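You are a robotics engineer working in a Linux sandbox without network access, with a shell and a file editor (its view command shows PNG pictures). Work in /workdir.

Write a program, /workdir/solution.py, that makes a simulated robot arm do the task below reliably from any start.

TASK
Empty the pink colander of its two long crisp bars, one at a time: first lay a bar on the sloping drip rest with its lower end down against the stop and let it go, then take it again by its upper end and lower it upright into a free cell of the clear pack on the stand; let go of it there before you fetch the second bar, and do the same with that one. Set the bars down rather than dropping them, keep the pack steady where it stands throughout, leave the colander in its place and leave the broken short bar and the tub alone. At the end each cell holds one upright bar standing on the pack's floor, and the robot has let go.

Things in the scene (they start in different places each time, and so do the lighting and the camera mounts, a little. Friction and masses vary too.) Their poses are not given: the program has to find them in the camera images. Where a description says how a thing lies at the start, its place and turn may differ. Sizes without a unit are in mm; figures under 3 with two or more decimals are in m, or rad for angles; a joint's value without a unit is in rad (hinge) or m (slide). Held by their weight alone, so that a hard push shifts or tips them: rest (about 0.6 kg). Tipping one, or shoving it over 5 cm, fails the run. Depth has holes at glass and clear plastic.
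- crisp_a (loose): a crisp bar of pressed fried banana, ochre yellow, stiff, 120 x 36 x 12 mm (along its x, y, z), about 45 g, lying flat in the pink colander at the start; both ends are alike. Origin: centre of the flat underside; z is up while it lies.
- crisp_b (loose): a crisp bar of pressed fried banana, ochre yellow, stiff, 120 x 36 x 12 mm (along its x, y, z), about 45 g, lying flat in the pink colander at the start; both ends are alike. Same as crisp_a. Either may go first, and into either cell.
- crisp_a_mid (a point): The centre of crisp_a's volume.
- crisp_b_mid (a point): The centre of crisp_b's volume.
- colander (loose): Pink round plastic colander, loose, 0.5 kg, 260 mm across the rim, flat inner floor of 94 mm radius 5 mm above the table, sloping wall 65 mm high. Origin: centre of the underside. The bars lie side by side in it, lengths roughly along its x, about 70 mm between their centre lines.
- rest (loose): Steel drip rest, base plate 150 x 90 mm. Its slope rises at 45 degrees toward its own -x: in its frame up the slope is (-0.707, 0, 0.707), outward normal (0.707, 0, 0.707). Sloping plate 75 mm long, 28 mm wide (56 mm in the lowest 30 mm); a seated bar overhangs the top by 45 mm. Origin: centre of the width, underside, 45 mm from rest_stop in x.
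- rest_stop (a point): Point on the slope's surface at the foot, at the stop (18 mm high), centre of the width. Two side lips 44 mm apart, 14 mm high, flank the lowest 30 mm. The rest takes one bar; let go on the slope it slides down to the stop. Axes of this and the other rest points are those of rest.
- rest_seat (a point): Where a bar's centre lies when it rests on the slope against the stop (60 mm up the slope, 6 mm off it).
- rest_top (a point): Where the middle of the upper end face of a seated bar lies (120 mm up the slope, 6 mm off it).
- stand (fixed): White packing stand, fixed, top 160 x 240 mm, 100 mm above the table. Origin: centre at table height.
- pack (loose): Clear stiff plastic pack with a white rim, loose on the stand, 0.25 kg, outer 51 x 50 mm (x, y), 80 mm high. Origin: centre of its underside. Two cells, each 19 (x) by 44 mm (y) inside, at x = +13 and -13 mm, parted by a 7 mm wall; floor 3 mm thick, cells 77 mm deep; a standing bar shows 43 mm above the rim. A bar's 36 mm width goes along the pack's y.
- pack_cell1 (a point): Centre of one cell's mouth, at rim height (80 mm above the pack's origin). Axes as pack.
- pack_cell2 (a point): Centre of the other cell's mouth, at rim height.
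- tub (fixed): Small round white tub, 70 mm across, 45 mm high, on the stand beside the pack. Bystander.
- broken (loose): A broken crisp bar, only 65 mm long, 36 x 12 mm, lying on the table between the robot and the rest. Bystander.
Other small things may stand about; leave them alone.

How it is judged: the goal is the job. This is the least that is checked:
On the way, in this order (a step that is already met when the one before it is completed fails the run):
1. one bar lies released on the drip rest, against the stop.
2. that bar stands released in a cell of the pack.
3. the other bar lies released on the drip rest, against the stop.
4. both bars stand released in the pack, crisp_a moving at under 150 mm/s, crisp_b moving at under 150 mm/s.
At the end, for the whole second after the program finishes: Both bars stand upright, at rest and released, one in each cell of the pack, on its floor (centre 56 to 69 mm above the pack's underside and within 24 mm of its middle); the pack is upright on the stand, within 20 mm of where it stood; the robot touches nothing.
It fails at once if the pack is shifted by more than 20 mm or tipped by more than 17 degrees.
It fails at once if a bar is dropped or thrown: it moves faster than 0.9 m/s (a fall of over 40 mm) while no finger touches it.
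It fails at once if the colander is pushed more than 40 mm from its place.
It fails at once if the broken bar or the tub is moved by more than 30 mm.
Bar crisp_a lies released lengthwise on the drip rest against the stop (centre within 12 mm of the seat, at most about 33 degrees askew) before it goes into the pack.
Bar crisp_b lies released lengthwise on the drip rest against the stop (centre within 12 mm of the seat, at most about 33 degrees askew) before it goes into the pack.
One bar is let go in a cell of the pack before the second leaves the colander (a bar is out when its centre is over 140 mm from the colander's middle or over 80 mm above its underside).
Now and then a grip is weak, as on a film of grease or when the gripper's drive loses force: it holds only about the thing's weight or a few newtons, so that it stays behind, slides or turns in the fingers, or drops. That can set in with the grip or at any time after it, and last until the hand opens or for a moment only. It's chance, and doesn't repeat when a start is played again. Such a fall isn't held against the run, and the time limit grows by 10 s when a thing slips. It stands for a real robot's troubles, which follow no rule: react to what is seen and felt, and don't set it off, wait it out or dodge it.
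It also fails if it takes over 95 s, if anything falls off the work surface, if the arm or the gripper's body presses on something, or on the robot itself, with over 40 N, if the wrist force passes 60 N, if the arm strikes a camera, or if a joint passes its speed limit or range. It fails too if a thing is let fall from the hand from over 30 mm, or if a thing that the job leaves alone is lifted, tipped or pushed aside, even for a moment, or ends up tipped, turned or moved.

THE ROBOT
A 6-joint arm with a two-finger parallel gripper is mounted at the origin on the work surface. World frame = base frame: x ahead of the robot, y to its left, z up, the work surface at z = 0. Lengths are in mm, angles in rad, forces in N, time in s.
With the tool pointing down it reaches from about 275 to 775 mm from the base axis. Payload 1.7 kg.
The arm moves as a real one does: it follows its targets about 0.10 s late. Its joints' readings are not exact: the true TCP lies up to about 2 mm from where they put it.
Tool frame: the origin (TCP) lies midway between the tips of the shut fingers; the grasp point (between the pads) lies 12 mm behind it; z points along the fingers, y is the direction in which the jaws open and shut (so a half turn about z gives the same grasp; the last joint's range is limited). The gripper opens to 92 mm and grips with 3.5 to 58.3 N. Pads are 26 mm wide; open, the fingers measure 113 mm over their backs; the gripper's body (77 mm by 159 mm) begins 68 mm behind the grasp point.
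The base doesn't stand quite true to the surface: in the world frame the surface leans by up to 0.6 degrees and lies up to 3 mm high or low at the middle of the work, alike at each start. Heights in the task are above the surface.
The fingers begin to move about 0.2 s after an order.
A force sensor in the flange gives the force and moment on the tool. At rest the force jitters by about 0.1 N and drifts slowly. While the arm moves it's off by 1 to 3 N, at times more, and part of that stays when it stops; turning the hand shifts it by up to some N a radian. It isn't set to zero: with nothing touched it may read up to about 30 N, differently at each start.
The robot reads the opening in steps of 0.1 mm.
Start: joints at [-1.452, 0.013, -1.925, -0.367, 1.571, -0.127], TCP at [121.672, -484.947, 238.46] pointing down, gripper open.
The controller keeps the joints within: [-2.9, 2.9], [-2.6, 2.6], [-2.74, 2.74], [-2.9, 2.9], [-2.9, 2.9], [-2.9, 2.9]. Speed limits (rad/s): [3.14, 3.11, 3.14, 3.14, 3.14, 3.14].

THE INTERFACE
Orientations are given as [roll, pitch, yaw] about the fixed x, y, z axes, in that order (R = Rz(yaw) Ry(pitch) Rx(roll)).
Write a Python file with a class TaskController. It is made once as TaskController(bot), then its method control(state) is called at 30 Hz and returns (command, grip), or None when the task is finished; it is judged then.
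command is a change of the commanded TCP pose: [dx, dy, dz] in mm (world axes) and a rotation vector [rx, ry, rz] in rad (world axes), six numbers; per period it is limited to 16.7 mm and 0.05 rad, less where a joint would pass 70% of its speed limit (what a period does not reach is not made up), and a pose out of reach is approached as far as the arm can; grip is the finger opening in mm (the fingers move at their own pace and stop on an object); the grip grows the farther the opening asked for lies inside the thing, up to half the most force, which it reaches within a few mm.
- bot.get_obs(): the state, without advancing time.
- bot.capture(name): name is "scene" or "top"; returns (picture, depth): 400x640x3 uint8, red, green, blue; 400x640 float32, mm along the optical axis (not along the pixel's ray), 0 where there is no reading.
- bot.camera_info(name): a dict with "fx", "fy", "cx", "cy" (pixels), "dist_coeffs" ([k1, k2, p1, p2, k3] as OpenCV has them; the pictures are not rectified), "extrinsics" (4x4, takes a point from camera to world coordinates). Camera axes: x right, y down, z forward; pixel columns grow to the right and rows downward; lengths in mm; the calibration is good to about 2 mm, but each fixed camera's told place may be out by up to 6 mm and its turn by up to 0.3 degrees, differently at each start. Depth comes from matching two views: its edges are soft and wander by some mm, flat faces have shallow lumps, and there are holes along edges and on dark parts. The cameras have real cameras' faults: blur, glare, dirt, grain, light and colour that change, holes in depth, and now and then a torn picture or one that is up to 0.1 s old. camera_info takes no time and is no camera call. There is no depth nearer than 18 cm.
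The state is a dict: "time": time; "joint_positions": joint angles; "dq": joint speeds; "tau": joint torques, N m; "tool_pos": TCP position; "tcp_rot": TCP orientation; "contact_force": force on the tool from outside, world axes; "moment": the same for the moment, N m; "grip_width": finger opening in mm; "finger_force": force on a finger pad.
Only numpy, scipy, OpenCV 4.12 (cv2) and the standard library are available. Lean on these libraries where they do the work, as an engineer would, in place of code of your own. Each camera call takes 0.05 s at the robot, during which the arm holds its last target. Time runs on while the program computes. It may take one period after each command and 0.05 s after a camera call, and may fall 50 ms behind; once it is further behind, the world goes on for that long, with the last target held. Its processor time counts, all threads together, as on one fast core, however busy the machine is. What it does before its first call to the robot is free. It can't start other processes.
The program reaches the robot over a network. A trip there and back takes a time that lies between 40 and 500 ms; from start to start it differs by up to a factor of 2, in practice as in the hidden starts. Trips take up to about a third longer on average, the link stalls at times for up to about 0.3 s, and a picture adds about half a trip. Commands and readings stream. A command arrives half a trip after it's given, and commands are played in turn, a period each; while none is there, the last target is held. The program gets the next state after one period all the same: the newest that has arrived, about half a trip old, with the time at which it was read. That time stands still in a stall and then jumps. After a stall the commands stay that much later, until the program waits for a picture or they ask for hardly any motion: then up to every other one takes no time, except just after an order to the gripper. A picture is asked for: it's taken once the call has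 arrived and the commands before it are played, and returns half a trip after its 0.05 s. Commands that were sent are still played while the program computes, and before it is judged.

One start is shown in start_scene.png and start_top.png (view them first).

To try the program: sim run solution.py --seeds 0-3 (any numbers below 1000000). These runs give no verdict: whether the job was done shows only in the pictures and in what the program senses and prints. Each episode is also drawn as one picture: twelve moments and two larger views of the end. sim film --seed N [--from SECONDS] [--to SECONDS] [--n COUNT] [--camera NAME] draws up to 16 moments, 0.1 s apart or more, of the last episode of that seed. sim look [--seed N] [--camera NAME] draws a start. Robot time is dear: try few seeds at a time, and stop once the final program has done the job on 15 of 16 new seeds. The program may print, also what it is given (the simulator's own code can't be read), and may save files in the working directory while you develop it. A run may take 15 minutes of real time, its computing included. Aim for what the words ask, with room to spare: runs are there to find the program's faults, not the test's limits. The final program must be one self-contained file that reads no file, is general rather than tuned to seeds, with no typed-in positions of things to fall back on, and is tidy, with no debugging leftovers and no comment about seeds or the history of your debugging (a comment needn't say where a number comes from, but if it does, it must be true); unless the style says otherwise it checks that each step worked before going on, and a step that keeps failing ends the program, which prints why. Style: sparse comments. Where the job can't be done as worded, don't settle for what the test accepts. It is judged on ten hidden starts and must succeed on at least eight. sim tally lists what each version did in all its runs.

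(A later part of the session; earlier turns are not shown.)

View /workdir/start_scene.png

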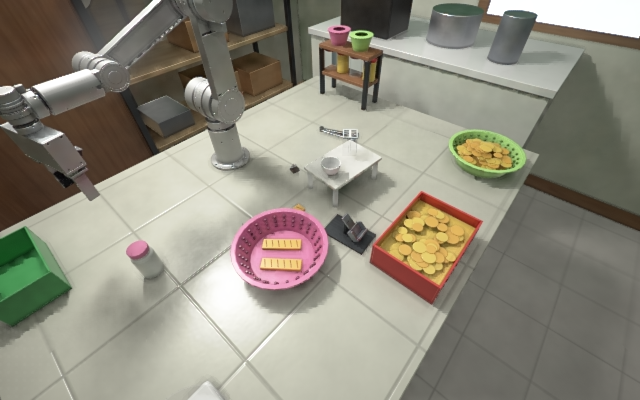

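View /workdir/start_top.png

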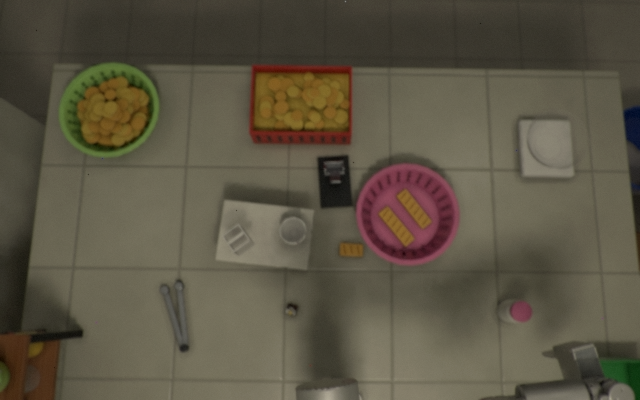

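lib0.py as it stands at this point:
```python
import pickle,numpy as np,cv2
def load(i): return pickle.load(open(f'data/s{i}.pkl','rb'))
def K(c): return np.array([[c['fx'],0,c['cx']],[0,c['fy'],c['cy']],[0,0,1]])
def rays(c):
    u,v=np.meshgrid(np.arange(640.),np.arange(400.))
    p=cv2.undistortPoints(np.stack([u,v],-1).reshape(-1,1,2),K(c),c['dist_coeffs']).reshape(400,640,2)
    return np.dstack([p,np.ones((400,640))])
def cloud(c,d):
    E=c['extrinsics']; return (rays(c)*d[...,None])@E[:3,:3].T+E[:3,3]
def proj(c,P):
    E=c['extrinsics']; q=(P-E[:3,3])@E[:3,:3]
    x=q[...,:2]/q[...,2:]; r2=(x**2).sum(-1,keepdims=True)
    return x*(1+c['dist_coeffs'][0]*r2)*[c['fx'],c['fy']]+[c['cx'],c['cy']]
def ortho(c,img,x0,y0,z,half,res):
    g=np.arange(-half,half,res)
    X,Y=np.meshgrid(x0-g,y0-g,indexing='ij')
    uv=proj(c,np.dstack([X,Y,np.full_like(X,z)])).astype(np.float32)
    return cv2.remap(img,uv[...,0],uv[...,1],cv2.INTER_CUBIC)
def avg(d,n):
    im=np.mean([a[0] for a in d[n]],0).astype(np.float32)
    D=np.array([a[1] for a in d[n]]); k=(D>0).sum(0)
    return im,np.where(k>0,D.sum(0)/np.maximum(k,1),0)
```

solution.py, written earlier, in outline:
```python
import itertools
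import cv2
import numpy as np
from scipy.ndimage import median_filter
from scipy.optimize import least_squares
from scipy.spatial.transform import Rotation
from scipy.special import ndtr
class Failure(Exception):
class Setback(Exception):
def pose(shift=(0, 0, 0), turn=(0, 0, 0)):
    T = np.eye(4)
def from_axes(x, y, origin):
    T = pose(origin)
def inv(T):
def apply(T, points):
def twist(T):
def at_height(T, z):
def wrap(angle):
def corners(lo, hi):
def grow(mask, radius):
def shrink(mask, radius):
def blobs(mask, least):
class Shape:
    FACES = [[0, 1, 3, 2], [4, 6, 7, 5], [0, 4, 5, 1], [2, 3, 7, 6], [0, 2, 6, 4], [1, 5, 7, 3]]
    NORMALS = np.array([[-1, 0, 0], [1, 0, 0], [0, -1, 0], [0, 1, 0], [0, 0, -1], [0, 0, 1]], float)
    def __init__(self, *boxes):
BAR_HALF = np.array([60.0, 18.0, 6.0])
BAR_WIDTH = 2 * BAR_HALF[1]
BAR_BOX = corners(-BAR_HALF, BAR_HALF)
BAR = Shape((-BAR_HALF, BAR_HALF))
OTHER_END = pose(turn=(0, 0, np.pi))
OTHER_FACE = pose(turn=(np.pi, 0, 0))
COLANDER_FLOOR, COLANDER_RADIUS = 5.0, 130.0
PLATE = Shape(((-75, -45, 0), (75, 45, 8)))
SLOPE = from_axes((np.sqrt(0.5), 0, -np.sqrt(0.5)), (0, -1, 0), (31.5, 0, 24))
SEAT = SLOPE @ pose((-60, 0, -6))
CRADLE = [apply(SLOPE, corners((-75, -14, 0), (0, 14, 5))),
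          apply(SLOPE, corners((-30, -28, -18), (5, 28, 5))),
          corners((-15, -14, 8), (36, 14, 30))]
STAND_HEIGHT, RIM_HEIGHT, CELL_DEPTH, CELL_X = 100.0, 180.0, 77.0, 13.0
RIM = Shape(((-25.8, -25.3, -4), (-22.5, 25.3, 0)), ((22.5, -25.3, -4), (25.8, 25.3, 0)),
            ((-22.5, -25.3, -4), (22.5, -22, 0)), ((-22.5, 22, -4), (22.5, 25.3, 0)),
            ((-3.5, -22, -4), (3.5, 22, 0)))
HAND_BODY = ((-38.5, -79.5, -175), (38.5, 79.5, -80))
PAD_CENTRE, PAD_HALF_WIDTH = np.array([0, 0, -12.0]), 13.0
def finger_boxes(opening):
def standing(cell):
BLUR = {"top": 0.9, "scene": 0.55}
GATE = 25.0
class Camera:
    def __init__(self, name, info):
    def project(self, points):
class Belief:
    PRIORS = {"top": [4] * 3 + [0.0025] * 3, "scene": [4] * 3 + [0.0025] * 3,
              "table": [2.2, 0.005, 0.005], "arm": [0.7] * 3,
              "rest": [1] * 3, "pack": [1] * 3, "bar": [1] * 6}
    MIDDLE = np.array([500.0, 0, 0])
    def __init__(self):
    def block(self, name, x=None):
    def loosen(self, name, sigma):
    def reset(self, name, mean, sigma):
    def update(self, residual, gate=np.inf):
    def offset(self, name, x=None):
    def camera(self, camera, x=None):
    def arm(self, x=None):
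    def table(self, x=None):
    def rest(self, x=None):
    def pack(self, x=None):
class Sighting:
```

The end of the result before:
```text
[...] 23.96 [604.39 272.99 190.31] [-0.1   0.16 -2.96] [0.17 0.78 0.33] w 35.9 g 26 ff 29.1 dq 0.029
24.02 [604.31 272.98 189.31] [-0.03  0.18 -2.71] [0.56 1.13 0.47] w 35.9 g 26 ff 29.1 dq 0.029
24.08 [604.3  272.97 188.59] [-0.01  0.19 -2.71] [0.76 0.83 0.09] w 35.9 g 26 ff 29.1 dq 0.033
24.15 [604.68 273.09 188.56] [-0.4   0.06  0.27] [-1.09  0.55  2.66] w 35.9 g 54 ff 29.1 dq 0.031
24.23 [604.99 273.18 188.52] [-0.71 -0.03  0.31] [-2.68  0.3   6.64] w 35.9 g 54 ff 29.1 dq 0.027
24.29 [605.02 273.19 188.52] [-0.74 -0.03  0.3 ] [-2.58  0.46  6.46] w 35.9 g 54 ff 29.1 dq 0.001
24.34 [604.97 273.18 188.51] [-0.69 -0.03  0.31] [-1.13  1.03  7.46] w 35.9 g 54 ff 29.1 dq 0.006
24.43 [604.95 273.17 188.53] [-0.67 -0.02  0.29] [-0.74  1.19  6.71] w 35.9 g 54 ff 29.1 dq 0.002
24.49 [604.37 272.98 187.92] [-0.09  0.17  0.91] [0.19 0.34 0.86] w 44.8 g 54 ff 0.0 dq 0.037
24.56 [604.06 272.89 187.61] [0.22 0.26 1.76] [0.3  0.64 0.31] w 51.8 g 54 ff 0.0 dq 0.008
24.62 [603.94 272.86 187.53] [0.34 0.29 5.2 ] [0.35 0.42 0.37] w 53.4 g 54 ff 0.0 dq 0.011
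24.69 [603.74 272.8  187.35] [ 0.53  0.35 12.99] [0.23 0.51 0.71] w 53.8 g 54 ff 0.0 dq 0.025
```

```bash
cd /workdir; cat > rl.py <<'E'
import pickle,numpy as np,cv2,copy
import solution as S
np.set_printoptions(precision=3,suppress=True,linewidth=170)
def log(n): return pickle.load(open('data/r%s.pkl'%n,'rb'))
def restore(L,k):
    l=L['looks'][k]; sc=S.Scene(); sc.__dict__.update(copy.deepcopy(l['scene'])); sc.belief.mean=l['mean'].copy(); sc.belief.cov=l['cov'].copy()
    vs=[S.View(S.Camera(n,L[n]),[(f[0],np.float32(f[1])/16) for c,f in l['frames'] if c==n],sc.belief,l['tools'][i],l['widths'][i]) for i,n in enumerate(('top','scene'))]
    return sc,vs
E
cat > v5.py <<'E'
from rl import *
import sys
L=log(sys.argv[1]); sc0,_=restore(L,5); rows=[]
for k in map(int,sys.argv[2:]):
    sc,vs=restore(L,k); sc.belief.mean=sc0.belief.mean; row=[]
    for v in vs:
        q=v.pixels(S.apply(sc.belief.pack(),S.RIM.quads[5::6])); c=np.int32(q.reshape(-1,2).mean(0))-(22,20); w=np.s_[c[1]:c[1]+44,c[0]:c[0]+44]
        a=v.colour[w]; a=np.uint8(np.clip((a-a.min())/(a.max()-a.min())*255,0,255))[...,::-1]
        z=cv2.applyColorMap(np.uint8(np.clip((v.height[w]-80)*255/150,0,255)),cv2.COLORMAP_TURBO); z[~v.valid[w]]=0
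        for im in(a,z):
            o=cv2.resize(im,None,fx=9,fy=9,interpolation=0); cv2.polylines(o,np.int32((q-c+.5)*9*16-8),True,(255,0,255),1,cv2.LINE_AA,4); row.append(o)
    rows.append(np.hstack(row))
cv2.imwrite('pics/a.png',np.vstack(rows))
E
python3 v5.py 3 0 3 9 10
```

View /workdir/pics/a.png

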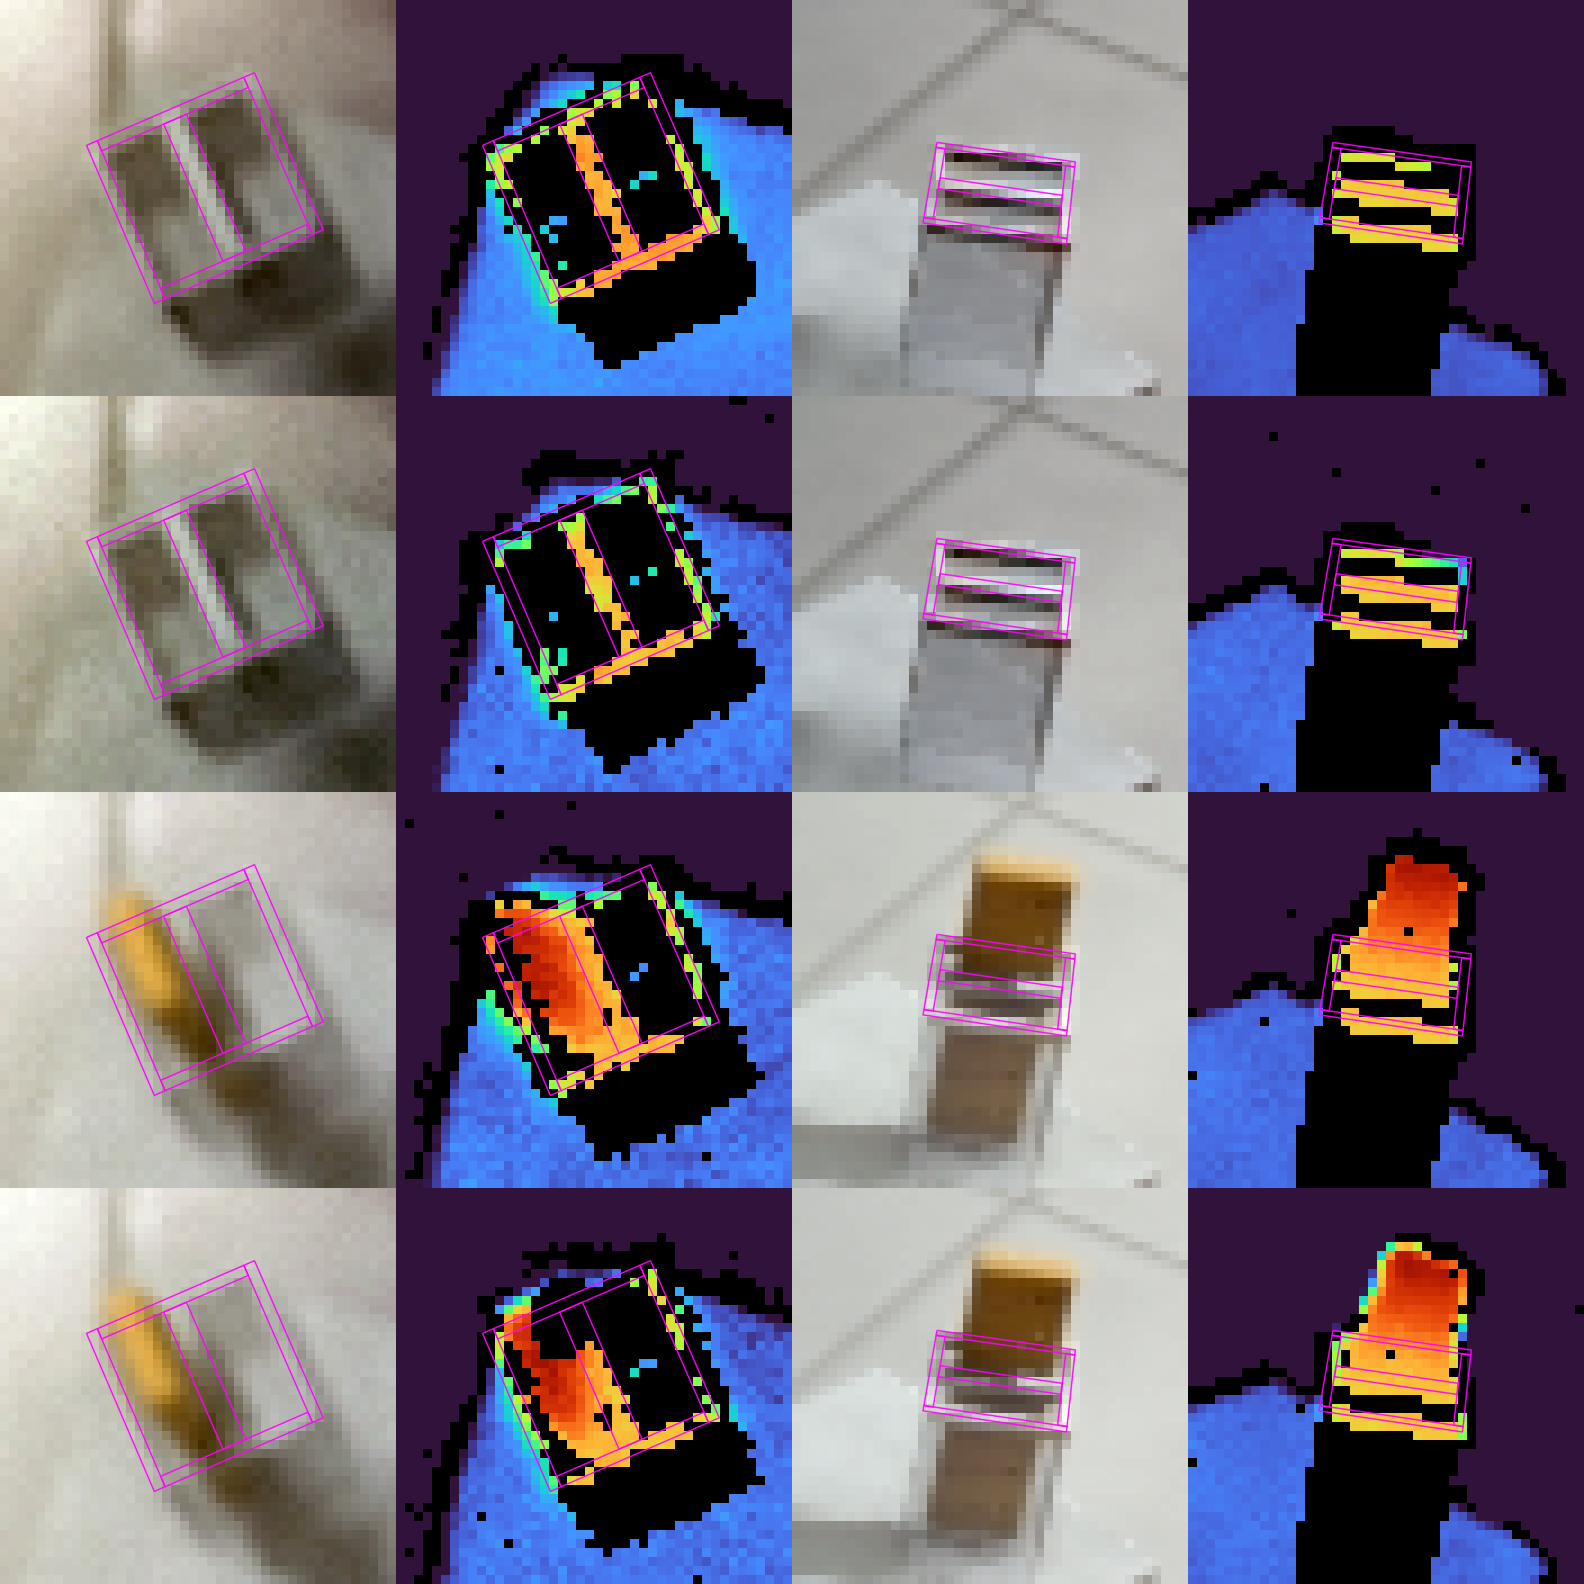

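```bash
cd /workdir; cat > t4.py <<'E'
from rl import *
from lib0 import load
BODY=S.Shape(((-25.5,-25,-80),(25.5,25,0)))
def hole(sc,v):
    B=sc.belief
    hid=S.grow(v.outline([S.apply(B.pack(),S.corners((-25.5,-25,-5),(25.5,25,0)))]),2)|S.grow(v.valid&(np.abs(v.height-100)>20),3)
    s=v.fit(BODY,B.pack(),[4,4,.5,.005,.005,.1],np.float32(~v.valid),hid,(4,2.5))
    if s is None: return None
    return S.twist(S.inv(B.pack())@B.camera(s.camera)@s.T)[[0,1,5]],round(s.match,2),round(s.seen,2),(np.diag(s.whiten.T@s.whiten)**-.5)[[0,1,5]]
tool=S.from_track(np.array([121,-485,238,-1.32,0,0]))
for i in range(8):
    d=load(i); sc=S.Scene()
    vs=[S.View(S.Camera(n,d[n+'_info']),d[n][:3],sc.belief,tool,92) for n in('top','scene')]
    sc.survey(vs)
    for v in vs: v.locate(); print(i,v.camera.name,hole(sc,v))
L=log(3); sc0,_=restore(L,5)
for k in(0,2,3,8,9,10,12):
    sc,vs=restore(L,k); sc.belief.mean=sc0.belief.mean
    for v in vs: v.locate(); print(k,v.camera.name,hole(sc,v))
E
python3 t4.py
```

```text
0 top (array([ 0.609,  0.345, -0.007]), np.float64(0.61), np.float64(0.17), array([1.742, 1.779, 0.042]))
0 scene (array([-0.499, -0.577,  0.012]), np.float64(0.77), np.float64(0.4), array([1.343, 1.268, 0.032]))
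1 top (array([-0.517, -0.923,  0.018]), np.float64(0.54), np.float64(0.25), array([1.657, 1.622, 0.045]))
1 scene (array([ 0.2  , -0.76 , -0.016]), np.float64(0.83), np.float64(0.26), array([5.294, 1.38 , 0.073]))
2 top (array([-1.416,  0.11 , -0.001]), np.float64(0.63), np.float64(0.17), array([1.675, 1.75 , 0.041]))
2 scene (array([0.567, 1.36 , 0.   ]), np.float64(0.78), np.float64(0.45), array([0.789, 1.504, 0.022]))
3 top (array([-0.86 ,  0.218,  0.053]), np.float64(0.65), np.float64(0.2), array([1.515, 1.716, 0.046]))
3 scene (array([2.461, 0.516, 0.026]), np.float64(0.75), np.float64(0.48), array([1.856, 0.847, 0.033]))
4 top (array([-0.003, -0.152, -0.001]), np.float64(0.61), np.float64(0.14), array([1.764, 1.735, 0.049]))
4 scene (array([ 0.144, -0.689,  0.016]), np.float64(0.8), np.float64(0.43), array([0.668, 1.521, 0.025]))
5 top (array([ 0.4  ,  0.473, -0.007]), np.float64(0.55), np.float64(0.22), array([1.72 , 1.384, 0.043]))
5 scene (array([-0.672, -1.057,  0.01 ]), np.float64(0.82), np.float64(0.48), array([1.299, 1.449, 0.064]))
6 top (array([ 1.559,  0.619, -0.013]), np.float64(0.68), np.float64(0.13), array([1.864, 1.71 , 0.049]))
6 scene (array([-0.643, -0.884,  0.005]), np.float64(0.82), np.float64(0.45), array([1.209, 1.21 , 0.034]))
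7 top (array([-0.221,  0.439,  0.034]), np.float64(0.58), np.float64(0.24), array([1.678, 1.519, 0.039]))
7 scene (array([ 0.965, -0.643, -0.005]), np.float64(0.81), np.float64(0.39), array([2.762, 1.516, 0.098]))
0 top (array([-0.562,  0.175,  0.043]), np.float64(0.64), np.float64(0.2), array([1.424, 1.716, 0.045]))
0 scene (array([2.4  , 0.267, 0.027]), np.float64(0.75), np.float64(0.48), array([1.864, 0.839, 0.033]))
2 top (array([-0.98 ,  0.819,  0.031]), np.float64(0.54), np.float64(0.22), array([1.501, 1.73 , 0.049]))
2 scene (array([2.254, 0.138, 0.023]), np.float64(0.72), np.float64(0.49), array([1.887, 0.843, 0.033]))
3 top (array([0.248, 0.851, 0.083]), np.float64(0.58), np.float64(0.21), array([1.512, 1.739, 0.048]))
3 scene (array([2.336, 0.348, 0.029]), np.float64(0.72), np.float64(0.48), array([1.873, 0.845, 0.033]))
8 top (array([-0.329,  1.036,  0.036]), np.float64(0.55), np.float64(0.22), array([1.444, 1.746, 0.049]))
8 scene (array([ 1.95 , -0.239,  0.019]), np.float64(0.81), np.float64(0.48), array([1.817, 0.815, 0.032]))
9 top (array([-0.107,  0.263,  0.044]), np.float64(0.57), np.float64(0.21), array([1.469, 1.73 , 0.048]))
9 scene (array([ 1.864, -0.147,  0.021]), np.float64(0.77), np.float64(0.48), array([1.83 , 0.825, 0.032]))
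10 top (array([-0.393, -0.08 ,  0.031]), np.float64(0.59), np.float64(0.2), array([1.525, 1.734, 0.05 ]))
10 scene (array([ 1.959, -0.225,  0.019]), np.float64(0.81), np.float64(0.48), array([1.827, 0.821, 0.032]))
12 top None
12 scene (array([1.512, 0.006, 0.018]), np.float64(0.7), np.float64(0.48), array([1.882, 0.829, 0.032]))
```

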